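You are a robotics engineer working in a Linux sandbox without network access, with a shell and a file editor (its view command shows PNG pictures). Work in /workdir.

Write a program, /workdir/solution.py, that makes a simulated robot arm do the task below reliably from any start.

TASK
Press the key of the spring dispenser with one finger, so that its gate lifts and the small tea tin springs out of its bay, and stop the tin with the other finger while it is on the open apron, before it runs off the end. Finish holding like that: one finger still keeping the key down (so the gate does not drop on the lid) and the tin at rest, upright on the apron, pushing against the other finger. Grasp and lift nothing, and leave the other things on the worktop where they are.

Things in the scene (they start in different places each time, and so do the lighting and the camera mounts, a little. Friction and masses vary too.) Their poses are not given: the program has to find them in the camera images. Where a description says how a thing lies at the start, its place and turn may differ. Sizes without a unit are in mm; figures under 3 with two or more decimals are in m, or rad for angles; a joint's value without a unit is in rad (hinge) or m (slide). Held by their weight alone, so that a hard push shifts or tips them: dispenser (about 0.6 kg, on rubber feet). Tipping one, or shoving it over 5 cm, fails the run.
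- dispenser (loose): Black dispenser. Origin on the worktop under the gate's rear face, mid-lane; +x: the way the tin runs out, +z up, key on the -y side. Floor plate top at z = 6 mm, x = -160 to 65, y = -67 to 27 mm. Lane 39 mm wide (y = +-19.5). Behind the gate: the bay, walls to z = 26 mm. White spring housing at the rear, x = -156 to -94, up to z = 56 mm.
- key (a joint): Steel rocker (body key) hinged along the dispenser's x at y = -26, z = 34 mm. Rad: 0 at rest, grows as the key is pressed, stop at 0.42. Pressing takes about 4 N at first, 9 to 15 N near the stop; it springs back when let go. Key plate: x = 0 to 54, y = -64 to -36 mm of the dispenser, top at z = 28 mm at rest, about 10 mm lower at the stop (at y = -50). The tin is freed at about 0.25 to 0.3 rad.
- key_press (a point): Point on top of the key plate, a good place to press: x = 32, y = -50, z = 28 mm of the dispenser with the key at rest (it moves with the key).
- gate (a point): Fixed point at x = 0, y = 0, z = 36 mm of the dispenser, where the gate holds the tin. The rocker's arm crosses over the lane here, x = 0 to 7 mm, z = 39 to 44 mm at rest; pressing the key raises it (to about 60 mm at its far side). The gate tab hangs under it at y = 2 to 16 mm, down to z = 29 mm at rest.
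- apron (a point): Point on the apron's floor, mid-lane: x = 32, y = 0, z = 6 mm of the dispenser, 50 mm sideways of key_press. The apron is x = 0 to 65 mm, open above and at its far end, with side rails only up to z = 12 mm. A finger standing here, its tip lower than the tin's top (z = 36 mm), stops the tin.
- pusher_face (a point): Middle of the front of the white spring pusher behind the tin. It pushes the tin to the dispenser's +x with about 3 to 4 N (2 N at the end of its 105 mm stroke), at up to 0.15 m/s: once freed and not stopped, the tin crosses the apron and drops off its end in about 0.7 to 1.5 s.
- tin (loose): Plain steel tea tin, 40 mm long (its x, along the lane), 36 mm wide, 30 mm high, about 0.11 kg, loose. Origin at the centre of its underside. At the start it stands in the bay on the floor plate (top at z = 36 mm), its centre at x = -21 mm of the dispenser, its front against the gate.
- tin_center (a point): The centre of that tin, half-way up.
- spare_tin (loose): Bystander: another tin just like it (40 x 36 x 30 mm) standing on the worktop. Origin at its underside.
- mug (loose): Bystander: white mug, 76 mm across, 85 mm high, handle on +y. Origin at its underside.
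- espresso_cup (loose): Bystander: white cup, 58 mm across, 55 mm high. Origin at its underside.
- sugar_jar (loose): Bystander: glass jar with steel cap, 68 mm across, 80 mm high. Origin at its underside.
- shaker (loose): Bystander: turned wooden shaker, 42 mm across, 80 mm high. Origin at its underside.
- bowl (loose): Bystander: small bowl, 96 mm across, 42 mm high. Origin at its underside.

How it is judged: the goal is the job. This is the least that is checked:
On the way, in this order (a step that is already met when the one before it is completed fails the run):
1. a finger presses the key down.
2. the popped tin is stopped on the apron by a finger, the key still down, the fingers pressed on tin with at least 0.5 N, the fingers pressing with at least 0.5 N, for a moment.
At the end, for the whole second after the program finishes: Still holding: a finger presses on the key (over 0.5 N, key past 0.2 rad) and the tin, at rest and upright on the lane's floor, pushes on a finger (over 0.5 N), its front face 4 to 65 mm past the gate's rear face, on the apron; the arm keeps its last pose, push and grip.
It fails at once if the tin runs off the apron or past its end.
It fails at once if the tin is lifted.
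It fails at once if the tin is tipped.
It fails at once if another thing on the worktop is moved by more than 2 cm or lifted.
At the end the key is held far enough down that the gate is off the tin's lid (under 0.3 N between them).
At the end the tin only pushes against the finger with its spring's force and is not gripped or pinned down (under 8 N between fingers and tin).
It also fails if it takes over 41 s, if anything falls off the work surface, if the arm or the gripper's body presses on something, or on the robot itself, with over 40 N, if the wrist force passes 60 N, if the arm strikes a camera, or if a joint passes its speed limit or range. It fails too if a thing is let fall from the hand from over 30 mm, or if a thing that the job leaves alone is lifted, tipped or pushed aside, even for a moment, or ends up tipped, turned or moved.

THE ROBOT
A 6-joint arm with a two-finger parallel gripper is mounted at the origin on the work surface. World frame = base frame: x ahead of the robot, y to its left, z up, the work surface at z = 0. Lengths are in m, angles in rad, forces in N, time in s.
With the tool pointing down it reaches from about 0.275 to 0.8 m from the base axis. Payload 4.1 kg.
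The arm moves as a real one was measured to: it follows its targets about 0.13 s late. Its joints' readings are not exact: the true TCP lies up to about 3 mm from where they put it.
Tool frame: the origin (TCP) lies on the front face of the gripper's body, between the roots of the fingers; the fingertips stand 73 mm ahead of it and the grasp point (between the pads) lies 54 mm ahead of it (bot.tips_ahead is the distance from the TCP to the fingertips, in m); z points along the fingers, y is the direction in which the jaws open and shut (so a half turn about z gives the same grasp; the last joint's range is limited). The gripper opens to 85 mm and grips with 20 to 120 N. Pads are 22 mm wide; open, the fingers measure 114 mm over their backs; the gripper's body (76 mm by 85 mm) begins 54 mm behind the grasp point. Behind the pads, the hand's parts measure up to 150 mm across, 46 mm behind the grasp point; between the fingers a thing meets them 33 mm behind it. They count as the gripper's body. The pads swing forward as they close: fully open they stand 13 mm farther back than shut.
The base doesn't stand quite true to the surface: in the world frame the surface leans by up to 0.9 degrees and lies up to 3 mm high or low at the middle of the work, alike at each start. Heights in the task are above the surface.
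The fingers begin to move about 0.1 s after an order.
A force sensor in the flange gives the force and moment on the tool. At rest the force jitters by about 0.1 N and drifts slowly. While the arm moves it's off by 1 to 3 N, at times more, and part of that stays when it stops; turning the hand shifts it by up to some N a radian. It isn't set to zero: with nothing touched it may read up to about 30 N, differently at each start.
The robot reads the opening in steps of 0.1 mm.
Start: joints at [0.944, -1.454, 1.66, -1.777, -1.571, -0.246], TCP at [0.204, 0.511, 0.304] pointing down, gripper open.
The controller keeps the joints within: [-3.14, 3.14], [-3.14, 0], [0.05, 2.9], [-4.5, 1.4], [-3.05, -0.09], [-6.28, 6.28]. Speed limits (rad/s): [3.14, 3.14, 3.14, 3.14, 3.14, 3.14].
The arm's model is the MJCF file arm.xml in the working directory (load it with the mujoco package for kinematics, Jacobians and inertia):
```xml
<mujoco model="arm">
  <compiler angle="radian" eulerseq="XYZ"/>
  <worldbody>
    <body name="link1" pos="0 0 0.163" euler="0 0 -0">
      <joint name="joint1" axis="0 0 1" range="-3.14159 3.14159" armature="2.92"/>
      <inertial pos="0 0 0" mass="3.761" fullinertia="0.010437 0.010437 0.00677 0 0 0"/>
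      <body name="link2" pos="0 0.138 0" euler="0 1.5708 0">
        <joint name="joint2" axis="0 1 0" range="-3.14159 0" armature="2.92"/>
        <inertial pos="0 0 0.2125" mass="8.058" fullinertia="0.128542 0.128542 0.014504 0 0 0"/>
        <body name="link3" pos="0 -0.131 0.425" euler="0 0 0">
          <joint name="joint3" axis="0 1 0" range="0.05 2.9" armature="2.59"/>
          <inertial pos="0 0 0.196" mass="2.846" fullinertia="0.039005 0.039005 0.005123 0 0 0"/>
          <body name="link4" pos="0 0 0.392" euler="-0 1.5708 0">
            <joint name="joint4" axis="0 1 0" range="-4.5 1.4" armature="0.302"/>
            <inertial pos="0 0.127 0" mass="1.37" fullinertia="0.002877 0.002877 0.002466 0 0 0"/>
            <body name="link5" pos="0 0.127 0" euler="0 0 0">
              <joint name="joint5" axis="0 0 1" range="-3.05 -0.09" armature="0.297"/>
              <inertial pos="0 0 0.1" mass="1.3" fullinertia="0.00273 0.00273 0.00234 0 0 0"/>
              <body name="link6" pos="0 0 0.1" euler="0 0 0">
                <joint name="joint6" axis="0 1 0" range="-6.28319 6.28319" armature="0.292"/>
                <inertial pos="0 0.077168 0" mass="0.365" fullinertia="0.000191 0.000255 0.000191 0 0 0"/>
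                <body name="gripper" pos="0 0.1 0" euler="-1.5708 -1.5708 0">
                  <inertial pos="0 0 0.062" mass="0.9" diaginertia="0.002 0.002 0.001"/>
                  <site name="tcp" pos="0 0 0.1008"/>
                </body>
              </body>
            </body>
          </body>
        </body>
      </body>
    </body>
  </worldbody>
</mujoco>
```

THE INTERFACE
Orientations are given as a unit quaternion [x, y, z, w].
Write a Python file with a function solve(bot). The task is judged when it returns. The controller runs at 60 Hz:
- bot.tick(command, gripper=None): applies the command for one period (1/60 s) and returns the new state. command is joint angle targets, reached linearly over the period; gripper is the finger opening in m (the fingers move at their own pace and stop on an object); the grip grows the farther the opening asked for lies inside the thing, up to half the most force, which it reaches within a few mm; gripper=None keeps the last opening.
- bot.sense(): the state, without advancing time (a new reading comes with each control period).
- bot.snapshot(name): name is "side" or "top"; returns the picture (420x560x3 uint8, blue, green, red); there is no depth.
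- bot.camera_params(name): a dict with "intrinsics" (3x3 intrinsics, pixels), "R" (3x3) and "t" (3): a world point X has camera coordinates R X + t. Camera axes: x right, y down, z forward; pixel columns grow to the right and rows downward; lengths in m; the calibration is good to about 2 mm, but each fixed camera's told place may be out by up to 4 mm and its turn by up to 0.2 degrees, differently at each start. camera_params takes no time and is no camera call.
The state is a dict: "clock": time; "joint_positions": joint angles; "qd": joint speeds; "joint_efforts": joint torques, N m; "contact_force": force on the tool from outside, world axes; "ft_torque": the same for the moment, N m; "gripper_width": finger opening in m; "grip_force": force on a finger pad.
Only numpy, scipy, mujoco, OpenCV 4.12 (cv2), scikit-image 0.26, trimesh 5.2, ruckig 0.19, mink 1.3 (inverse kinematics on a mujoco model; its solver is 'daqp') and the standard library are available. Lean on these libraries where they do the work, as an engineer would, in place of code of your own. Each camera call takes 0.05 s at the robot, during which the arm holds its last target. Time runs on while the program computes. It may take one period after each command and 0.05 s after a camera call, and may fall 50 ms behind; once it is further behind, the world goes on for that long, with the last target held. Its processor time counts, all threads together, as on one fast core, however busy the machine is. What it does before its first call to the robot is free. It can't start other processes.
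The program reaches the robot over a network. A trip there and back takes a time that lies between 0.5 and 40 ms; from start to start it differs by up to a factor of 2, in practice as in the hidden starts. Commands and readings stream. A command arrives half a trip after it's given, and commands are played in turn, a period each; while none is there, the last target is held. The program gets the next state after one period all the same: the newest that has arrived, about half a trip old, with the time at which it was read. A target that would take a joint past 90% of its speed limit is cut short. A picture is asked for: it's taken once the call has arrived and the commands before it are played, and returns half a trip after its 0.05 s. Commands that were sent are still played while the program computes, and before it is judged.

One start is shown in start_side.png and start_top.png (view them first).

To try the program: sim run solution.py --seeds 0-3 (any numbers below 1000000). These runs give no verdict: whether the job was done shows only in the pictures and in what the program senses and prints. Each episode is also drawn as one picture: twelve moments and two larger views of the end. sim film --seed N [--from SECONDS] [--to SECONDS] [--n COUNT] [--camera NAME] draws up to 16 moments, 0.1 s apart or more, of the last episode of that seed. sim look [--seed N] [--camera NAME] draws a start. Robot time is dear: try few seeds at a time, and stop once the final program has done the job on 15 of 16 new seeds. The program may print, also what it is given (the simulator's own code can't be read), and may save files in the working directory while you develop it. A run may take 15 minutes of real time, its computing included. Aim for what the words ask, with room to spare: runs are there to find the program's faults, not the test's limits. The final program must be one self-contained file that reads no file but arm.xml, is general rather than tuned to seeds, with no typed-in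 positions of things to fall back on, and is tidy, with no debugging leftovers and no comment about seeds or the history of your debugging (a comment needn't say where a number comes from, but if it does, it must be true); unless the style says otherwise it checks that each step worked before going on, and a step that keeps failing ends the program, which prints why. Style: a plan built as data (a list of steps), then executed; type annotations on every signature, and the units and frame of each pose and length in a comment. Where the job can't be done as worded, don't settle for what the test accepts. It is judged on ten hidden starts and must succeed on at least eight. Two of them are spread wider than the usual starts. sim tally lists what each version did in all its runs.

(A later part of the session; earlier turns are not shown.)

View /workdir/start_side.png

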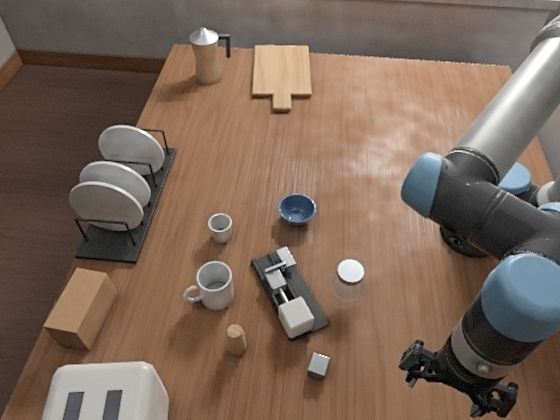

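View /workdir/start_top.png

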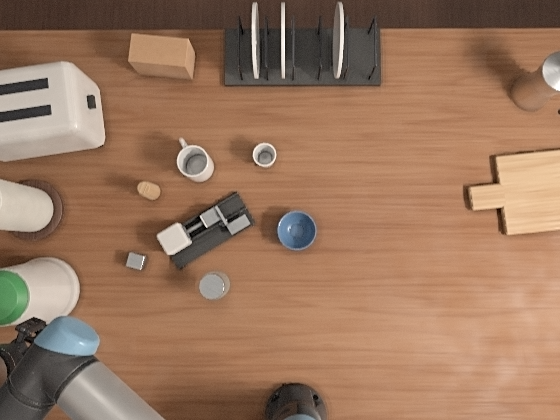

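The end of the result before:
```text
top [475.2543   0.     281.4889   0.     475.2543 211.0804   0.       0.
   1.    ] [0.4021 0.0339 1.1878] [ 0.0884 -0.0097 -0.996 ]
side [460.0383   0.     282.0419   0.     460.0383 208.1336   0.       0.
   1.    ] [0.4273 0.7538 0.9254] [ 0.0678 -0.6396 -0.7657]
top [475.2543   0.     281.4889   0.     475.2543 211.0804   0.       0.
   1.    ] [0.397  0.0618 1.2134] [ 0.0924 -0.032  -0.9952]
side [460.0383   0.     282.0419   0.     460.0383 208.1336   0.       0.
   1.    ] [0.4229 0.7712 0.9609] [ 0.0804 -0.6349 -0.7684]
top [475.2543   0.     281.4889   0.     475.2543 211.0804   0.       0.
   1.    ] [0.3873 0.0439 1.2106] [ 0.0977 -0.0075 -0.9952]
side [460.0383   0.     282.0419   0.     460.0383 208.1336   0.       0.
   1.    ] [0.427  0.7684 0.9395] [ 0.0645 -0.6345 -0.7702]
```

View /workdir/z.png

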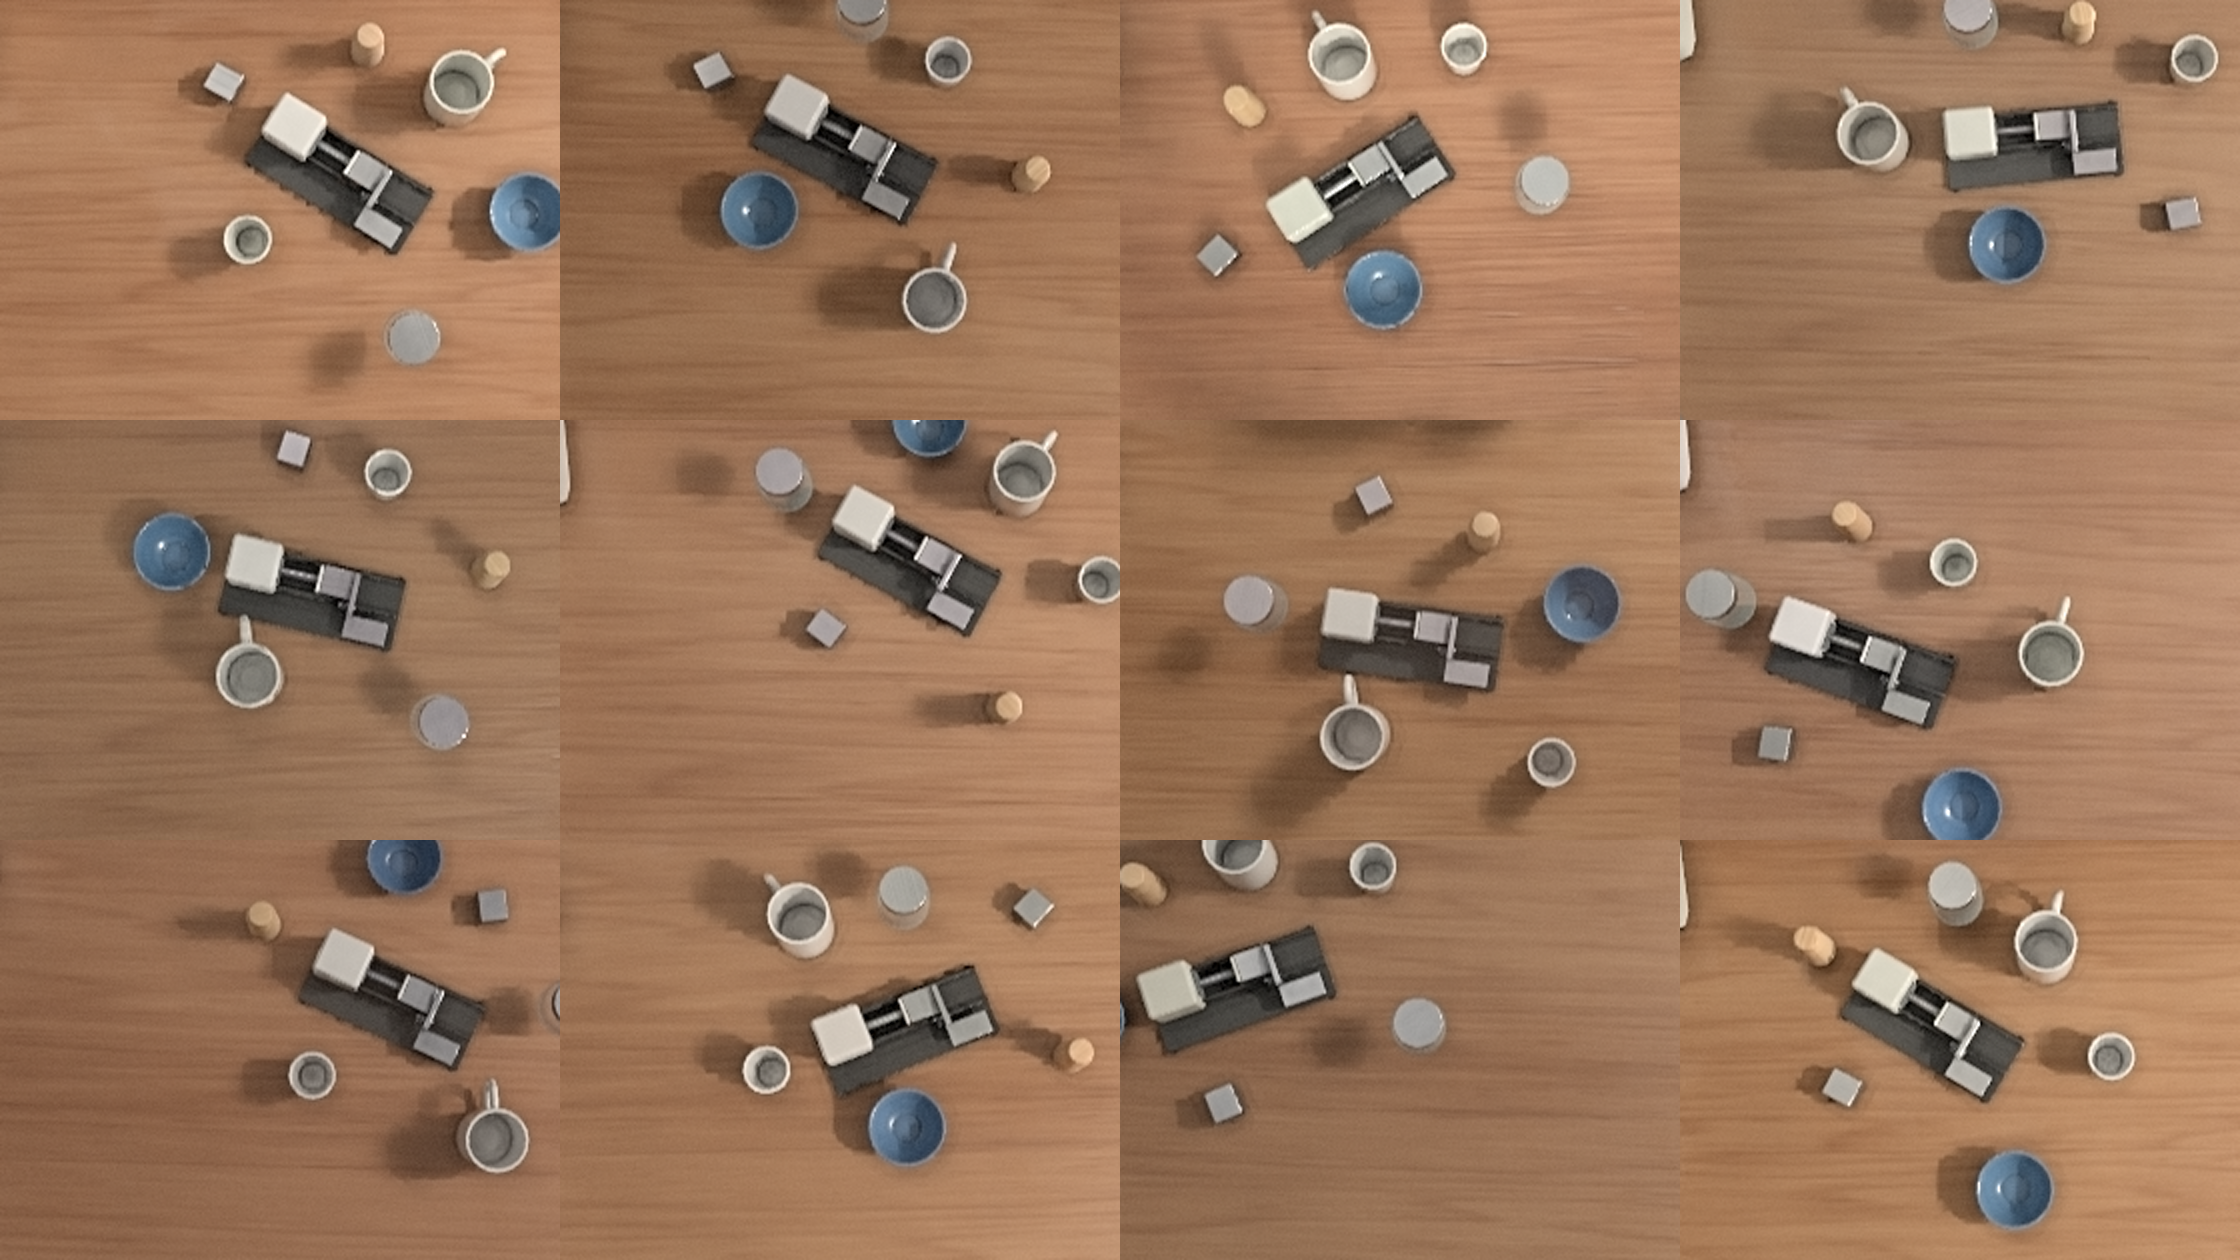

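```bash
cd /workdir; cat > vis.py <<'E'
from __future__ import annotations
from dataclasses import dataclass
import cv2, numpy as np
from scipy.optimize import least_squares
from scipy.spatial.transform import Rotation
Array = np.ndarray
#BEGIN
# The dispenser at rest as boxes, lowest first, so that later ones hide earlier ones:
# (x0, x1, y0, y1, z0, z1) in mm in the dispenser frame, and a rough brightness from 0 to 1.
PARTS = {
    "floor": ((-160, 65, -67, 27, 0, 6), 0.0),
    "bay": ((-94, 0, -19.5, 19.5, 6, 7), 0.0),
    "rod": ((-94, -44, -4, 4, 17, 25), 0.5),
    "key": ((0, 54, -64, -36, 25, 28), 0.7),
    "tin": ((-44, -1, -18, 18, 26, 36), 0.7),
    "rocker": ((0, 7, -38, 18, 39, 44), 0.7),
    "housing": ((-156, -94, -30, 30, 6, 56), 1.0),
}
SEARCH_AREA = (0.15, 0.90, -0.55, 0.55)  # x0, x1, y0, y1 in m, world frame: the arm's reach
SEARCH_CELL = 0.004                      # m per cell of the overhead map
SEARCH_HEIGHT = 0.025                    # m, world z of the overhead map
SUPERSAMPLE = 4


@dataclass(frozen=True)
class Pose:
    """The dispenser frame: origin in m and yaw in rad, both in the world frame."""
    origin: Array
    yaw: float

    @property
    def axes(self) -> Array:
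        return Rotation.from_euler("z", self.yaw).as_matrix()

    def to_world(self, points: Array) -> Array:
        """Points in m, from the dispenser frame to the world frame."""
        return np.asarray(points) @ self.axes.T + self.origin


@dataclass(frozen=True)
class View:
    """A picture and its camera; a world point X (m) has camera coordinates R X + t."""
    image: Array
    K: Array
    R: Array
    t: Array

    @property
    def eye(self) -> Array:
        """The camera's place in m, world frame."""
        return -self.R.T @ self.t

    def project(self, points: Array) -> Array:
        """World points in m to pixels (column, row)."""
        rays = (points @ self.R.T + self.t) @ self.K.T
        return rays[..., :2] / rays[..., 2:]


def box_faces(box: tuple[float, ...]) -> list[tuple[Array, Array]]:
    """The sides and the top of a box in mm, as (corners in m, outward normal), in its frame."""
    x0, x1, y0, y1, z0, z1 = np.array(box) / 1000
    ring = [(x0, y0), (x1, y0), (x1, y1), (x0, y1)]
    normals = [(0, -1, 0), (1, 0, 0), (0, 1, 0), (-1, 0, 0)]
    faces = [([(*a, z0), (*b, z0), (*b, z1), (*a, z1)], normal)
             for a, b, normal in zip(ring, ring[1:] + ring[:1], normals)]
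    faces.append(([(*corner, z1) for corner in ring], (0, 0, 1)))
    return [(np.array(corners), np.array(normal)) for corners, normal in faces]


FACES = [face for box, _ in PARTS.values() for face in box_faces(box)]
FACE_CORNERS = np.array([corners for corners, _ in FACES])  # m, dispenser frame
FACE_NORMALS = np.array([normal for _, normal in FACES])


def fill(canvas: Array, corners: Array, value: float) -> None:
    """Paint a convex polygon whose corners are given in fractional pixels."""
    cv2.fillConvexPoly(canvas, np.round(corners * 16).astype(np.int32), value, shift=4)


def search(view: View) -> tuple[Pose, float]:
    """Rough pose of the dispenser at any place and heading, and its match score (up to 1)."""
    x0, x1, y0, y1 = SEARCH_AREA
    x, y = np.meshgrid(np.arange(x0, x1, SEARCH_CELL), np.arange(y0, y1, SEARCH_CELL))
    pixels = view.project(np.dstack([x, y, np.full_like(x, SEARCH_HEIGHT)])).astype(np.float32)
    smooth = cv2.GaussianBlur(view.image.astype(np.float32), (0, 0), 0.8)
    overhead = cv2.remap(smooth, pixels, None, cv2.INTER_LINEAR, borderMode=cv2.BORDER_REPLICATE)
    blue, _, red = cv2.split(overhead)
    warmth = (red - blue) / (red + blue + 10)
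    colourless = np.clip(1 - np.abs(warmth) / np.median(warmth), 0, 1)
    brightness = overhead.mean(axis=2)
    brightness /= np.median(brightness)

    half = 36                               # cells
    middle = np.array([-0.048, -0.02, 0])   # m, dispenser frame: the middle of the floor plate
    best = (-np.inf, Pose(np.zeros(3), 0.0))
    for yaw in np.radians(np.arange(0, 360, 4)):
        axes = Pose(np.zeros(3), yaw).axes
        outline = np.zeros((2 * half + 1, 2 * half + 1), np.float32)
        shades = outline.copy()
        for box, shade in PARTS.values():
            top = ((box_faces(box)[-1][0] - middle) @ axes.T)[:, :2] / SEARCH_CELL + half
            fill(outline, top, 1.0)
            fill(shades, top, shade)
        shades = (shades - shades[outline > 0].mean()) * outline
        score = (cv2.matchTemplate(colourless, outline, cv2.TM_CCOEFF_NORMED)
                 + cv2.matchTemplate(brightness, shades, cv2.TM_CCOEFF_NORMED)) / 2
        _, peak, _, (column, row) = cv2.minMaxLoc(score)
        if peak > best[0]:
            centre = np.array([x[0, column + half], y[row + half, 0], 0.0])
            best = (peak, Pose(centre - axes @ middle, yaw))
    return best[1], best[0]


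def draw_faces(view: View, pose: Pose, window: tuple[int, int, int, int]) -> Array:
    """Supersampled map of the face seen at each pixel of a window (0: none of the dispenser)."""
    left, top, width, height = window
    labels = np.zeros((height * SUPERSAMPLE, width * SUPERSAMPLE), np.uint8)
    corners = pose.to_world(FACE_CORNERS)
    facing = np.sum((view.eye - corners[:, 0]) * (FACE_NORMALS @ pose.axes.T), axis=1) > 0
    pixels = (view.project(corners) - (left, top) + 0.5) * SUPERSAMPLE - 0.5
    for index in np.flatnonzero(facing):
        fill(labels, pixels[index], int(index) + 1)
    return labels


def fit_once(view: View, guess: Pose, blur: float) -> tuple[Pose, float]:
    """Slide and turn the box model until it looks like the picture, both blurred by `blur` pixels.

    The colours of the faces and of the worktop around are taken from the picture itself.
    Also returns the share of the picture's variance that the model explains.
    """
    corners = view.project(guess.to_world(FACE_CORNERS)).reshape(-1, 2)
    low = np.maximum(corners.min(axis=0) - 10, 0).astype(int)
    high = np.minimum(corners.max(axis=0) + 10, view.image.shape[1::-1]).astype(int)
    if np.any(high - low < 30):
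        return guess, 0.0
    size = tuple(int(n) for n in high - low)
    window = (*low, *size)
    picture = view.image[low[1]:high[1], low[0]:high[0]].astype(np.float32)

    labels = draw_faces(view, guess, window)
    large = cv2.resize(picture, labels.shape[::-1], interpolation=cv2.INTER_LINEAR)
    colours = np.zeros((256, 1, 4), np.float32)  # blue, green, red, opacity
    for label in np.unique(labels)[1:]:
        colours[label, 0] = (*np.median(large[labels == label], axis=0), 1)
    covered = cv2.resize((labels > 0).astype(np.uint8), size, interpolation=cv2.INTER_NEAREST)
    around = 1 - cv2.dilate(covered, np.ones((5, 5), np.uint8)).astype(np.float32)
    worktop = (cv2.GaussianBlur(picture * around[..., None], (0, 0), 3)
               / (cv2.GaussianBlur(around, (0, 0), 3)[..., None] + 1e-9))
    near = cv2.dilate(covered, np.ones((9, 9), np.uint8)) > 0
    seen = cv2.GaussianBlur(picture, (0, 0), blur)[near]

    def moved(step: Array) -> Pose:
        """`step` is world x and y in mm, and yaw in units of 0.01 rad."""
        return Pose(guess.origin + (step[0] / 1000, step[1] / 1000, 0), guess.yaw + step[2] / 100)

    def misfit(step: Array) -> Array:
        layer = cv2.LUT(cv2.merge([draw_faces(view, moved(step), window)] * 4), colours)
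        layer = cv2.resize(layer, size, interpolation=cv2.INTER_AREA)
        drawn = layer[..., :3] + (1 - layer[..., 3:]) * worktop
        return (cv2.GaussianBlur(drawn, (0, 0), np.hypot(blur, 0.4))[near] - seen).ravel()

    def slopes(step: Array) -> Array:
        return np.column_stack([(misfit(step + d) - misfit(step - d)) / 2 for d in np.eye(3)])

    result = least_squares(misfit, np.zeros(3), slopes, loss="soft_l1", f_scale=10, max_nfev=6)
    return moved(result.x), float(1 - np.mean(result.fun ** 2) / seen.var(axis=0).mean())


def fit(view: View, guess: Pose) -> tuple[Pose, float]:
    """Pose of the dispenser in one view, coarse to fine, and the share of variance explained."""
    pose, quality = guess, 0.0
    for blur in (2.5, 1.5, 0.8, 0.8):
        pose, quality = fit_once(view, pose, blur)
    return pose, quality
#END
E
cat > tv.py <<'E'
from vis import *
import glob,pickle,time
np.set_printoptions(precision=1,suppress=True)
R={'top':[],'side':[]}; O=[]
for f in sorted(glob.glob('data/c_*')):
    d=pickle.load(open(f,'rb'))
    V={n:View(d[n][0],*[np.array(d[n][1][k]) for k in('intrinsics','R','t')]) for n in d}
    t=time.process_time();p,s=search(V['top']);t1=time.process_time()
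    a,qa=fit(V['top'],p);b,qb=fit(V['side'],a);t2=time.process_time()
    print(f"{s:.2f} {qa:.2f} {qb:.2f}",a.origin*1e3,round(np.degrees(a.yaw),1),'coarse',(p.origin-a.origin)*1e3,'side',(b.origin-a.origin)*1e3,round(np.degrees(b.yaw-a.yaw),2),f"{t1-t:.2f} {t2-t1:.2f}")
    x,y=np.meshgrid(np.arange(-180,85,.25)/1e3,np.arange(50,-85,-.25)/1e3)
    for n,P in(('top',a),('side',b)):
        R[n].append([cv2.remap(V[n].image,V[n].project(P.to_world(np.dstack([x,y,x*0+z]))).astype(np.float32),None,cv2.INTER_CUBIC) for z in(.006,.032,.056)])
rows=[]
for n in R:
    M=np.mean(R[n],0).astype(np.uint8)
    for m,names in zip(M,(['floor'],['key','tin','rod','rocker'],['housing'])):
        for k in names:
            b=PARTS[k][0];cv2.rectangle(m,(int((b[0]+180)*4),int((50-b[2])*4)),(int((b[1]+180)*4),int((50-b[3])*4)),(0,255,0))
    rows.append(np.vstack(M))
cv2.imwrite('z.png',np.hstack(rows))
E
python tv.py
```

View /workdir/z.png

```text
0.76 0.92 0.83 [531.5 -23.6   0. ] 237.4 coarse [0.2 2.7 0. ] side [-5.4  2.7  0. ] 0.84 0.14 1.25
0.75 0.91 0.87 [567.6  47.    0. ] 242.2 coarse [-0.3  3.5  0. ] side [2.2 7.5 0. ] 1.16 0.14 1.16
0.79 0.93 0.88 [564.2 133.2   0. ] 302.7 coarse [-0.9  1.2  0. ] side [ 2.5 -1.9  0. ] -0.43 0.14 1.01
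0.79 0.90 0.80 [586.   -5.9   0. ] 276.7 coarse [0.9 2.2 0. ] side [-1.   3.6  0. ] 0.26 0.14 0.83
0.75 0.92 0.82 [539.5  13.5   0. ] 256.0 coarse [2.3 1.1 0. ] side [1.4 3.7 0. ] 0.06 0.14 0.90
0.73 0.89 0.88 [582.  -16.8   0. ] 241.8 coarse [1.3 3.2 0. ] side [3.2 6.4 0. ] 1.05 0.14 0.97
0.75 0.91 0.87 [499.2  36.2   0. ] 262.2 coarse [-1.9  3.1  0. ] side [3.  5.1 0. ] 0.05 0.14 0.97
0.79 0.91 0.88 [448.9 197.7   0. ] 251.8 coarse [1.3 4.4 0. ] side [3.7 5.5 0. ] 0.41 0.14 1.13
0.73 0.92 0.86 [536.  -93.7   0. ] 246.5 coarse [-1.  -0.2  0. ] side [-1.2  7.2  0. ] 0.98 0.14 1.10
0.75 0.91 0.84 [565.3 -11.9   0. ] 290.4 coarse [-1.5 -1.6  0. ] side [-4.8  9.7  0. ] 0.54 0.15 0.94
0.80 0.90 0.89 [600.4 260.3   0. ] 290.7 coarse [2.1 4.7 0. ] side [-3.2  1.1  0. ] 0.62 0.15 1.08
0.75 0.90 0.89 [517.6 110.9   0. ] 238.4 coarse [-1.9  4.1  0. ] side [7.7 1.  0. ] 0.73 0.14 1.18
```

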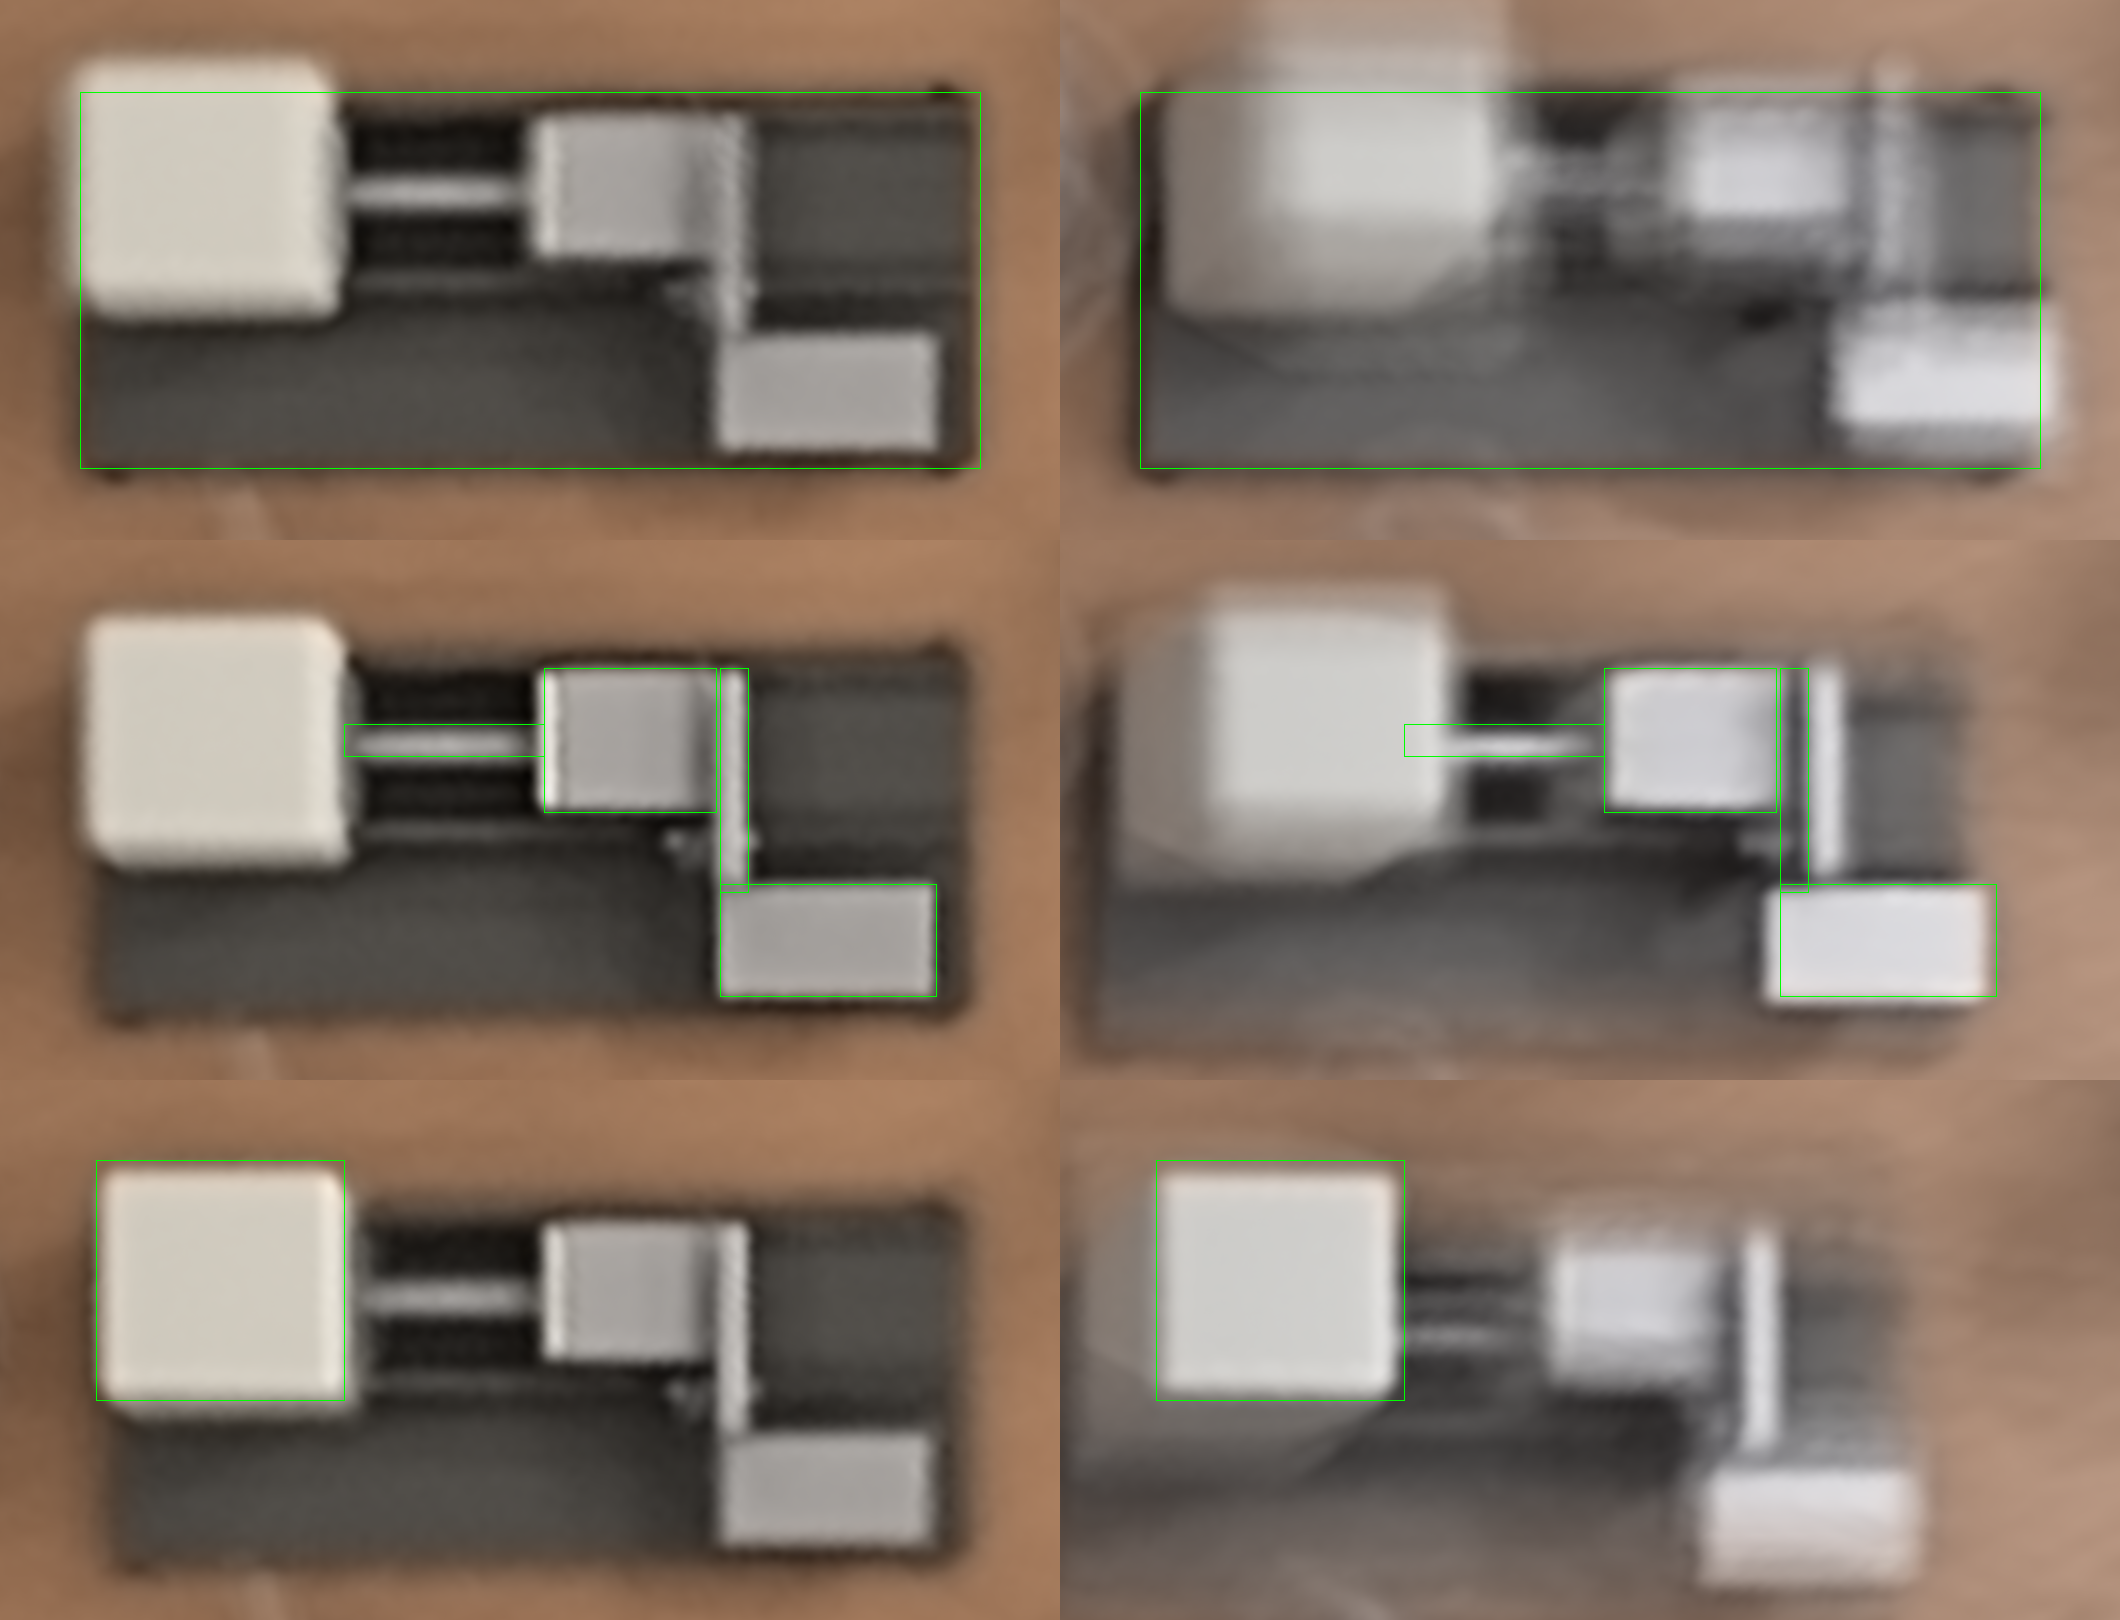

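```bash
cd /workdir; sed -i 's/(-156, -94, -30, 30, 6, 56)/(-156, -94, -28, 28, 6, 56)/; s/(-44, -1, -18, 18, 26, 36)/(-45, -1, -18, 18, 26, 36)/;s/(-94, -44, -4/(-94, -45, -4/' vis.py
cat > head.txt <<'E'
from __future__ import annotations

from dataclasses import dataclass
from typing import Any, Callable

import cv2
import mink
import mujoco
import numpy as np
import ruckig
from scipy.optimize import least_squares
from scipy.spatial.transform import Rotation

Array = np.ndarray
E
cat > explore.txt <<'E'
import pickle,time
DT=1/60
MODEL=mujoco.MjModel.from_xml_path("arm.xml")
CFG=mink.Configuration(MODEL)
TASK=mink.FrameTask("tcp","site",1.0,0.3)
def fk(q):
    CFG.update(q);T=CFG.get_transform_frame_to_world("tcp","site");return T.translation().copy(),T.rotation().as_matrix()
def ik(p,R,q):
    CFG.update(q);TASK.set_target(mink.SE3.from_rotation_and_translation(mink.SO3.from_matrix(R),p))
    for _ in range(50):
        CFG.integrate_inplace(mink.solve_ik(CFG,[TASK],1.0,"daqp",1e-8,limits=[]),1.0)
        if np.linalg.norm(TASK.compute_error(CFG))<1e-6:break
    return CFG.q.copy()
def solve(bot):
    V={}
    for n in("top","side"):
        c=bot.camera_params(n);V[n]=View(bot.snapshot(n),*[np.array(c[k]) for k in('intrinsics','R','t')])
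    p,s=search(V['top']);a,_=fit(V['top'],p);b,_=fit(V['side'],a)
    P=Pose((a.origin+b.origin)/2,(a.yaw+b.yaw)/2);print(P,b.origin-a.origin)
    q=np.array(bot.sense()['joint_positions']);p0,R0=fk(q)
    y=P.axes[:,1]*np.sign(P.axes[:,1]@R0[:,1]);z=np.array([0,0,-1.]);R=np.c_[np.cross(y,z),y,z]
    L=[]
    def tick(p,R,tag):
        nonlocal q
        q=ik(p,R,q);s=bot.tick(q,0.044)
        L.append([s['clock'],tag,p[2],fk(s['joint_positions'])[0][2],*(s['contact_force']@P.axes),*(s['ft_torque']@P.axes),s['gripper_width'],s['grip_force']]);return np.array(L[-1][4:7])
    def line(pa,Ra,pb,Rb,T):
        w=Rotation.from_matrix(Rb@Ra.T).as_rotvec()
        for u in np.linspace(0,1,int(T*60)):
            u=u**3*(10-15*u+6*u*u);tick(pa+(pb-pa)*u,Rotation.from_rotvec(w*u).as_matrix()@Ra,0)
    g=P.to_world([.035,-.025,.028+.0726+.012]);h=np.r_[g[:2],.25]
    line(p0,R0,h,R,3);line(h,R,g,R,2)
    F0=np.mean([tick(g,R,1) for _ in range(40)][-15:],0)
    for i in range(60*12):
        F=tick(g,R,2)-F0
        g=g-[0,0,(.006 if F[2]<2 else .003)*DT]
        if F[2]>21 or g[2]<.078:break
    for _ in range(40):tick(g,R,3)
    for i in range(20):
        g=g+[0,0,.002*DT];tick(g,R,4)
    for _ in range(60):tick(g,R,5)
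    pickle.dump((np.array(L),bot.snapshot('side'),bot.snapshot('top')),open(f"data/l_{time.time_ns()}.pkl","wb"))
E
(cat head.txt; sed -n '/#BEGIN/,/#END/p' vis.py; cat explore.txt) > explore.py; sim run explore.py --seeds 0-1
cat > pl.py <<'E'
import pickle,glob,sys,numpy as np
np.set_printoptions(precision=2,suppress=True,linewidth=200)
for f in sorted(glob.glob('data/l_*'))[-int(sys.argv[1]):]:
    L=pickle.load(open(f,'rb'))[0];L=L[L[:,1]>0];L[:,4:10]-=L[L[:,1]==1][-15:,4:10].mean(0);L[:,[2,3,10]]*=1e3
    print(f)
    for r in L[::6]:print(r)
E
python pl.py 2
```

```text
seed 0: ran (15.31 s, 0.35 s of it while the program computed)
  peaks (forces smoothed over 0.04 s; joint_speed as a share of its limit): {'wrist_N': 23.6, 'joint_speed': 0.3}
  printed:
    Pose(origin=array([ 0.52880362, -0.02236015,  0.        ]), yaw=np.float64(4.153679630266575)) [-0.00539653  0.00265619  0.        ]
seed 1: ran (16.42 s, 0.38 s of it while the program computed)
  peaks (forces smoothed over 0.04 s; joint_speed as a share of its limit): {'wrist_N': 25.53, 'joint_speed': 0.41}
  printed:
    Pose(origin=array([0.56545053, 0.1320316 , 0.        ]), yaw=np.float64(5.274950456848682)) [ 0.00253177 -0.00163674  0.        ]
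seed 0 drawn, picture: /workdir/pics/film_14_0.png
seed 1 drawn, picture: /workdir/pics/film_14_1.png
2 run
data/l_1799218326992420157.pkl
[  5.48   1.   112.6  113.21   0.1   -0.01  -0.06  -0.     0.     0.01  43.99   0.  ]
[  5.58   1.   112.6  112.72   0.09   0.03  -0.03  -0.     0.01   0.01  43.99   0.  ]
[  5.68   1.   112.6  112.62  -0.07   0.18   0.24  -0.    -0.     0.01  43.99   0.  ]
[  5.78   1.   112.6  112.6    0.17   0.06  -0.07  -0.01   0.01  -0.    43.99   0.  ]
[  5.88   1.   112.6  112.61   0.1    0.04   0.04   0.     0.    -0.    43.99   0.  ]
[  5.98   1.   112.6  112.6    0.25  -0.25  -0.02  -0.     0.01   0.01  43.99   0.  ]
[  6.08   1.   112.6  112.59  -0.08   0.01  -0.18  -0.01  -0.01  -0.    43.99   0.  ]
[  6.18   2.   112.4  112.59   0.14  -0.06   0.02   0.    -0.    -0.    43.99   0.  ]
[  6.28   2.   111.8  112.49   0.29  -0.51  -0.25  -0.     0.     0.    43.99   0.  ]
[  6.38   2.   111.2  112.02  -0.04  -0.05  -0.12  -0.     0.01   0.    43.99   0.  ]
[  6.48   2.   110.6  111.44   0.07  -0.26   0.06   0.01   0.01  -0.01  43.99   0.  ]
[  6.58   2.   110.   110.85  -0.02  -0.03   0.22  -0.01   0.01   0.    43.99   0.  ]
[  6.68   2.   109.4  110.26  -0.24   0.36   0.08  -0.01   0.02   0.    43.99   0.  ]
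[  6.78   2.   108.8  109.65  -0.08  -0.47   0.09  -0.01   0.01  -0.    43.99   0.  ]
[  6.88   2.   108.2  109.06  -0.17  -0.36   0.09  -0.01   0.01   0.01  43.99   0.  ]
[  6.98   2.   107.6  108.46  -0.12  -0.42   0.23  -0.02   0.02  -0.    43.99   0.  ]
[  7.08   2.   107.   107.86  -0.19   0.05  -0.21  -0.01   0.01   0.    43.99   0.  ]
[  7.18   2.   106.4  107.25  -0.14  -0.73   0.25  -0.01   0.01   0.    43.99   0.  ]
[  7.28   2.   105.8  106.65  -0.46  -0.02   0.04  -0.01   0.02   0.01  43.99   0.  ]
[  7.38   2.   105.2  106.05   0.1    0.25   0.03   0.     0.01   0.01  43.99   0.  ]
[  7.48   2.   104.6  105.45  -0.35   0.12  -0.19   0.01   0.01   0.01  43.99   0.  ]
[  7.58   2.   104.   104.86  -0.4    0.36  -0.07   0.01   0.01  -0.01  43.99   0.  ]
[  7.68   2.   103.4  104.26  -0.05  -0.16   0.07   0.02   0.01   0.    43.99   0.  ]
[  7.78   2.   102.8  103.65  -0.66   0.11  -0.6    0.01   0.02  -0.01  43.99   0.  ]
[  7.88   2.   102.2  103.05  -0.01   0.24   0.29   0.01   0.01   0.01  43.99   0.  ]
[  7.98   2.   101.6  102.46  -0.07   0.14  -0.25   0.01   0.01   0.01  43.99   0.  ]
[  8.08   2.   101.   101.84  -0.53   0.24   0.02   0.     0.02   0.    43.99   0.  ]
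[  8.18   2.   100.4  101.25  -0.21   0.11   0.1    0.     0.01   0.    43.99   0.  ]
[  8.28   2.    99.8  100.66  -0.07  -0.06  -0.02  -0.     0.     0.01  43.99   0.  ]
[  8.38   2.    99.2  100.06  -0.    -0.34   0.35  -0.     0.     0.02  43.99   0.  ]
[ 8.48  2.   98.6  99.46  0.05  0.02  0.39  0.    0.01  0.   43.99  0.  ]
[ 8.58  2.   98.   98.86 -0.37 -0.22 -0.03 -0.02  0.   -0.   43.99  0.  ]
[ 8.68  2.   97.4  98.25  0.14 -0.12 -0.15 -0.01 -0.01 -0.01 43.99  0.  ]
[ 8.78  2.   96.8  97.66 -0.43  0.22 -0.05  0.01  0.   -0.   43.99  0.  ]
[ 8.88  2.   96.2  97.05  0.02 -0.19 -0.21 -0.01  0.01 -0.   43.99  0.  ]
[ 8.98  2.   95.6  96.46  0.4  -0.18  0.47 -0.01  0.    0.   43.99  0.  ]
[ 9.08  2.   95.05 95.91  0.91 -1.54  4.14 -0.4  -0.12  0.02 43.99  1.95]
[ 9.18  2.   94.75 95.47  0.81 -1.07  4.67 -0.34 -0.16  0.01 43.99  2.24]
[ 9.28  2.   94.45 95.13  0.65 -0.67  5.17 -0.28 -0.16  0.02 43.99  2.45]
[ 9.38  2.   94.15 94.86  0.29 -0.38  5.25 -0.22 -0.17  0.02 43.99  2.63]
[ 9.48  2.   93.85 94.61  0.68 -0.02  5.75 -0.14 -0.17  0.02 43.99  2.79]
[ 9.58  2.   93.55 94.34  0.81  0.19  6.   -0.08 -0.19  0.03 43.99  2.95]
[ 9.68  2.   93.25 94.09  0.86  0.66  6.33  0.01 -0.19  0.02 43.99  3.11]
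[ 9.78  2.   92.95 93.81  1.05  0.81  6.56  0.08 -0.21  0.02 43.99  3.27]
[ 9.88  2.   92.65 93.57  1.13  1.28  6.91  0.15 -0.21  0.02 43.99  3.43]
[ 9.98  2.   92.35 93.32  0.91  1.28  7.47  0.24 -0.2   0.02 43.99  3.59]
[10.08  2.   92.05 93.06  0.64  1.64  7.88  0.3  -0.22  0.02 43.99  3.75]
[10.18  2.   91.75 92.83  0.81  2.11  8.17  0.38 -0.21  0.03 43.99  3.92]
[10.28  2.   91.45 92.56  0.63  2.58  8.74  0.47 -0.24  0.03 43.99  4.08]
[10.38  2.   91.15 92.31  1.11  2.57  9.28  0.56 -0.22  0.03 43.99  4.24]
[10.48  2.   90.85 92.06  0.72  3.3   9.73  0.64 -0.22  0.02 43.99  4.41]
[10.58  2.   90.55 91.8   0.95  3.49 10.07  0.72 -0.24  0.03 43.99  4.57]
[10.68  2.   90.25 91.56  0.65  3.98 10.81  0.82 -0.24  0.03 43.99  4.74]
[10.78  2.   89.95 91.32  1.36  4.13 11.24  0.91 -0.24  0.02 43.99  4.9 ]
[10.88  2.   89.65 91.07  0.76  5.26 11.21  1.24 -0.22  0.02 43.99  4.48]
[10.98  2.   89.35 90.8   0.54  6.   10.67  1.36 -0.21  0.02 43.99  4.42]
[11.08  2.   89.05 90.58  2.17  4.97 13.19  1.16 -0.51 -0.12 43.99  6.85]
[11.18  2.   88.75 90.43  2.48  3.75 15.88  0.94 -0.62 -0.11 43.99  7.08]
[11.28  2.   88.45 90.22  2.85  4.26 16.37  1.04 -0.64 -0.12 43.99  7.26]
[11.38  2.   88.15 89.99  3.1   4.23 17.23  1.13 -0.66 -0.12 43.99  7.47]
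[11.48  2.   87.85 89.77  2.78  4.56 17.79  1.21 -0.67 -0.12 43.99  7.71]
[11.58  2.   87.55 89.52  2.92  5.19 18.52  1.3  -0.69 -0.13 43.99  7.93]
[11.68  2.   87.25 89.3   2.78  5.52 19.81  1.37 -0.71 -0.13 43.99  8.18]
[11.78  2.   86.95 89.06  2.87  6.2  20.44  1.46 -0.73 -0.14 43.99  8.44]
[11.88  3.   86.65 88.83  3.27  6.13 20.73  1.56 -0.75 -0.14 43.99  8.67]
[11.98  3.   86.65 88.62  2.91  6.75 21.9   1.61 -0.76 -0.15 43.99  8.91]
[12.08  3.   86.65 88.55  3.3   6.49 22.24  1.61 -0.77 -0.14 43.99  8.99]
[12.18  3.   86.65 88.53  3.09  6.18 22.41  1.56 -0.79 -0.15 43.99  9.02]
[12.28  3.   86.65 88.54  3.28  6.45 22.25  1.55 -0.8  -0.14 43.99  9.02]
[12.38  3.   86.65 88.54  2.86  6.1  22.41  1.57 -0.8  -0.15 43.99  9.02]
[12.48  3.   86.65 88.54  3.14  6.38 22.54  1.55 -0.8  -0.15 43.99  9.02]
[12.58  4.   86.75 88.54  3.13  6.39 22.34  1.55 -0.79 -0.15 43.99  9.02]
[12.68  4.   86.95 88.58  2.91  6.8  20.98  1.64 -0.74 -0.15 43.99  8.89]
[12.78  4.   87.15 88.66  2.5   7.74 18.9   1.86 -0.64 -0.15 43.99  8.59]
[12.88  5.   87.32 88.76  1.84  8.55 16.98  2.   -0.53 -0.14 43.99  8.24]
[12.98  5.   87.32 88.84  1.89  8.7  16.03  2.04 -0.52 -0.13 43.99  8.22]
[13.08  5.   87.32 88.87  1.77  8.94 15.82  2.04 -0.51 -0.13 43.99  8.22]
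[13.18  5.   87.32 88.87  1.69  8.85 15.51  2.05 -0.5  -0.13 43.99  8.22]
[13.28  5.   87.32 88.88  2.04  9.02 15.73  2.05 -0.51 -0.14 43.99  8.22]
[13.38  5.   87.32 88.9   1.65  9.03 15.41  2.05 -0.51 -0.13 43.99  8.23]
[13.48  5.   87.32 88.9   1.67  8.77 15.53  2.04 -0.52 -0.14 43.99  8.23]
[13.58  5.   87.32 88.89  1.63  8.86 15.75  2.05 -0.51 -0.13 43.99  8.23]
[13.68  5.   87.32 88.87  1.46  8.97 15.69  2.05 -0.5  -0.13 43.99  8.23]
[13.78  5.   87.32 88.89  1.53  8.76 15.72  2.05 -0.51 -0.14 43.99  8.23]
data/l_1799218327434724409.pkl
[  5.53   1.   112.6  113.11   0.44   0.32   0.04   0.     0.01  -0.    43.99   0.  ]
[  5.62   1.   112.6  112.7   -0.02   0.17  -0.02  -0.     0.     0.    43.99   0.  ]
[  5.72   1.   112.6  112.61   0.01   0.     0.11  -0.     0.01  -0.    43.99   0.  ]
[  5.83   1.   112.6  112.62   0.53  -0.03   0.3    0.01   0.01   0.01  43.99   0.  ]
[  5.92   1.   112.6  112.6    0.03  -0.04  -0.18   0.    -0.01  -0.    43.99   0.  ]
[  6.03   1.   112.6  112.61   0.02  -0.13  -0.36   0.01   0.01   0.    43.99   0.  ]
[  6.12   1.   112.6  112.6    0.11   0.2   -0.01  -0.    -0.    -0.    43.99   0.  ]
[  6.22   2.   112.4  112.61   0.05   0.37   0.08   0.01   0.     0.01  43.99   0.  ]
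[  6.33   2.   111.8  112.43   0.07   0.13  -0.04   0.    -0.    -0.    43.99   0.  ]
[  6.42   2.   111.2  111.98  -0.08   0.53   0.29   0.    -0.     0.    43.99   0.  ]
[  6.53   2.   110.6  111.4    0.58   0.19  -0.06  -0.01  -0.    -0.    43.99   0.  ]
[  6.62   2.   110.   110.8   -0.19   0.69   0.13  -0.01   0.     0.    43.99   0.  ]
[  6.72   2.   109.4  110.21   0.39   0.08   0.49   0.     0.    -0.    43.99   0.  ]
[  6.83   2.   108.8  109.6   -0.1    0.29   0.23   0.01  -0.    -0.01  43.99   0.  ]
[  6.92   2.   108.2  109.02  -0.21   0.43  -0.05   0.01   0.    -0.01  43.99   0.  ]
[  7.03   2.   107.6  108.4   -0.1    0.26   0.19  -0.01  -0.01  -0.    43.99   0.  ]
[  7.12   2.   107.   107.81  -0.04   0.43   0.46  -0.     0.01  -0.01  43.99   0.  ]
[  7.22   2.   106.4  107.2    0.43   0.17  -0.19   0.     0.01   0.    43.99   0.  ]
[  7.33   2.   105.8  106.6    0.31   0.09   0.08   0.01   0.     0.01  43.99   0.  ]
[  7.42   2.   105.2  105.99   0.1   -0.24  -0.06  -0.    -0.     0.    43.99   0.  ]
[  7.53   2.   104.6  105.39  -0.18  -0.13  -0.23   0.01   0.01   0.01  43.99   0.  ]
[  7.62   2.   104.   104.8   -0.2    0.32  -0.17  -0.01   0.    -0.    43.99   0.  ]
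[  7.72   2.   103.4  104.2    0.32   0.4   -0.06  -0.    -0.     0.    43.99   0.  ]
[  7.83   2.   102.8  103.6   -0.25   0.52   0.55   0.     0.01  -0.01  43.99   0.  ]
[  7.92   2.   102.2  103.     0.25  -0.04   0.14   0.01   0.01  -0.01  43.99   0.  ]
[  8.03   2.   101.6  102.4   -0.18   0.28   0.05  -0.01  -0.    -0.01  43.99   0.  ]
[  8.12   2.   101.   101.8    0.52   0.68   0.22   0.01  -0.    -0.    43.99   0.  ]
[  8.22   2.   100.4  101.2    0.13  -0.01   0.35  -0.     0.01  -0.01  43.99   0.  ]
[  8.32   2.    99.8  100.6   -0.04   0.31   0.22   0.     0.     0.    43.99   0.  ]
[ 8.43  2.   99.2  99.99  0.27 -0.06  0.03 -0.01  0.    0.01 43.99  0.  ]
[ 8.53  2.   98.6  99.4  -0.08  0.14 -0.13  0.01  0.01 -0.   43.99  0.  ]
[ 8.62  2.   98.   98.8   0.39  0.39  0.11  0.   -0.   -0.   43.99  0.  ]
[ 8.72  2.   97.4  98.2   0.01  0.35 -0.08  0.    0.01 -0.   43.99  0.  ]
[ 8.82  2.   96.8  97.61  0.16 -0.02  0.16 -0.01  0.01  0.   43.99  0.  ]
[ 8.93  2.   96.2  97.   -0.29 -0.27  0.01 -0.   -0.    0.   43.99  0.  ]
[ 9.03  2.   95.6  96.39  0.16  0.16 -0.19  0.    0.   -0.   43.99  0.  ]
[ 9.12  2.   95.   95.81 -0.3  -0.06  0.02  0.    0.01 -0.01 43.99  0.  ]
[ 9.22  2.   94.4  95.2   0.25  0.58  0.16  0.01  0.01  0.01 43.99  0.  ]
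[ 9.32  2.   93.8  94.61 -0.21  0.06  0.22 -0.   -0.01 -0.01 43.99  0.02]
[ 9.43  2.   93.4  94.17 -1.38 -0.65  3.82 -0.32  0.29 -0.02 43.99  2.  ]
[ 9.53  2.   93.1  93.81 -1.08 -0.52  4.47 -0.24  0.34 -0.03 43.99  2.28]
[ 9.62  2.   92.8  93.53 -1.17 -0.01  5.37 -0.17  0.38 -0.03 43.99  2.5 ]
[ 9.72  2.   92.5  93.26 -1.03  0.46  5.39 -0.09  0.4  -0.03 43.99  2.68]
[ 9.82  2.   92.2  93.   -1.67  0.51  5.94 -0.02  0.43 -0.03 43.99  2.84]
[ 9.93  2.   91.9  92.76 -1.89  0.76  6.28  0.07  0.46 -0.04 43.99  3.01]
[10.03  2.   91.6  92.48 -1.83  1.08  6.35  0.16  0.49 -0.04 43.99  3.17]
[10.12  2.   91.3  92.22 -2.02  1.66  7.28  0.26  0.52 -0.04 43.99  3.34]
[10.22  2.   91.   91.98 -1.85  1.99  7.27  0.35  0.55 -0.05 43.99  3.5 ]
[10.32  2.   90.7  91.73 -1.9   2.35  7.87  0.43  0.59 -0.04 43.99  3.67]
[10.43  2.   90.4  91.47 -2.27  2.87  8.31  0.52  0.62 -0.05 43.99  3.84]
[10.53  2.   90.1  91.23 -2.48  2.82  8.52  0.62  0.66 -0.06 43.99  4.01]
[10.62  2.   89.8  90.98 -2.29  3.73  8.75  0.73  0.7  -0.06 43.99  4.18]
[10.72  2.   89.5  90.73 -2.44  3.88  9.04  0.81  0.74 -0.07 43.99  4.35]
[10.82  2.   89.2  90.49 -2.99  4.29  9.76  0.93  0.78 -0.05 43.99  4.52]
[10.93  2.   88.9  90.24 -2.68  4.9  10.43  1.01  0.81 -0.07 43.99  4.7 ]
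[11.03  2.   88.6  90.   -3.02  5.58 10.92  1.14  0.86 -0.07 43.99  4.87]
[11.12  2.   88.3  89.76 -3.15  6.03 11.29  1.23  0.9  -0.08 43.99  5.04]
[11.22  2.   88.   89.47 -1.78  5.32  8.5   1.15  0.49 -0.03 43.99  3.63]
[11.32  2.   87.7  89.11 -1.91  5.62 10.73  1.18  0.65 -0.05 43.99  4.7 ]
[11.43  2.   87.4  88.98 -2.07  4.88 13.61  0.96  0.69 -0.21 43.99  6.71]
[11.53  2.   87.1  88.8  -2.47  4.49 14.51  1.02  0.79 -0.22 43.99  6.76]
[11.62  2.   86.8  88.59 -2.53  4.92 15.    1.13  0.84 -0.21 43.99  6.93]
[11.72  2.   86.5  88.35 -2.63  5.28 15.94  1.23  0.88 -0.22 43.99  7.11]
[11.82  2.   86.2  88.07 -2.08  5.61 15.39  1.28  0.73 -0.2  43.99  7.01]
[11.93  2.   85.9  87.83 -2.37  5.94 16.43  1.38  0.79 -0.2  43.99  7.26]
[12.03  2.   85.6  87.56 -1.59  6.14 16.03  1.39  0.65 -0.19 43.99  7.18]
[12.12  2.   85.3  87.33 -1.78  6.47 16.94  1.44  0.74 -0.19 43.99  7.5 ]
[12.22  2.   85.   87.04 -1.63  6.19 17.61  1.42  0.61 -0.18 43.99  7.5 ]
[12.32  2.   84.7  86.79 -0.83  6.43 16.85  1.39  0.42 -0.17 43.99  7.41]
[12.43  2.   84.4  86.54 -1.59  6.25 18.46  1.46  0.56 -0.17 43.99  7.78]
[12.53  2.   84.1  86.25 -1.17  6.15 18.6   1.42  0.45 -0.17 43.99  7.76]
[12.62  2.   83.8  85.98 -1.01  6.39 18.41  1.41  0.33 -0.15 43.99  7.69]
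[12.72  2.   83.5  85.74 -1.51  6.47 19.37  1.42  0.41 -0.15 43.99  7.97]
[12.82  2.   83.2  85.45 -1.41  6.24 19.74  1.4   0.33 -0.15 43.99  8.04]
[12.93  2.   82.9  85.15 -0.25  5.94 19.6   1.32  0.19 -0.14 43.99  7.98]
[13.03  3.   82.65 84.95 -1.59  5.04 22.66  1.05  0.41 -0.16 43.99  9.45]
[13.12  3.   82.65 84.85 -2.05  4.71 25.16  0.8   0.6  -0.17 43.99 10.54]
[13.22  3.   82.65 84.83 -2.1   4.01 25.    0.73  0.63 -0.18 43.99 10.76]
[13.32  3.   82.65 84.84 -2.04  4.23 25.14  0.72  0.64 -0.18 43.99 10.79]
[13.43  3.   82.65 84.84 -2.05  4.25 24.98  0.71  0.64 -0.17 43.99 10.79]
[13.53  3.   82.65 84.83 -2.15  4.14 25.09  0.71  0.65 -0.17 43.99 10.79]
[13.62  3.   82.65 84.83 -2.    4.52 25.43  0.71  0.64 -0.18 43.99 10.79]
[13.72  4.   82.78 84.84 -2.23  4.12 25.1   0.72  0.63 -0.17 43.99 10.77]
[13.82  4.   82.98 84.88 -1.76  4.87 22.95  0.91  0.49 -0.18 43.99 10.46]
[13.93  4.   83.18 84.95 -1.25  5.82 20.66  1.13  0.32 -0.18 43.99  9.91]
[14.03  5.   83.32 85.02  0.03  6.65 18.39  1.35  0.13 -0.17 43.99  9.16]
[14.12  5.   83.32 85.07 -0.11  7.3  17.39  1.46  0.05 -0.16 43.99  8.69]
[14.22  5.   83.32 85.06 -0.05  7.13 16.97  1.49  0.02 -0.16 43.99  8.61]
[14.32  5.   83.32 85.08 -0.06  7.26 17.23  1.5   0.02 -0.17 43.99  8.59]
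[14.43  5.   83.32 85.07  0.22  7.31 16.92  1.5   0.02 -0.17 43.99  8.59]
[14.53  5.   83.32 85.07 -0.2   6.95 16.98  1.5   0.02 -0.16 43.99  8.59]
[14.62  5.   83.32 85.08  0.04  7.09 16.91  1.49  0.01 -0.17 43.99  8.59]
[14.72  5.   83.32 85.08 -0.06  7.02 17.02  1.5   0.01 -0.17 43.99  8.59]
[14.82  5.   83.32 85.08  0.31  6.87 17.32  1.5   0.02 -0.17 43.99  8.59]
[14.93  5.   83.32 85.09  0.26  6.97 17.23  1.49  0.02 -0.17 43.99  8.59]
```

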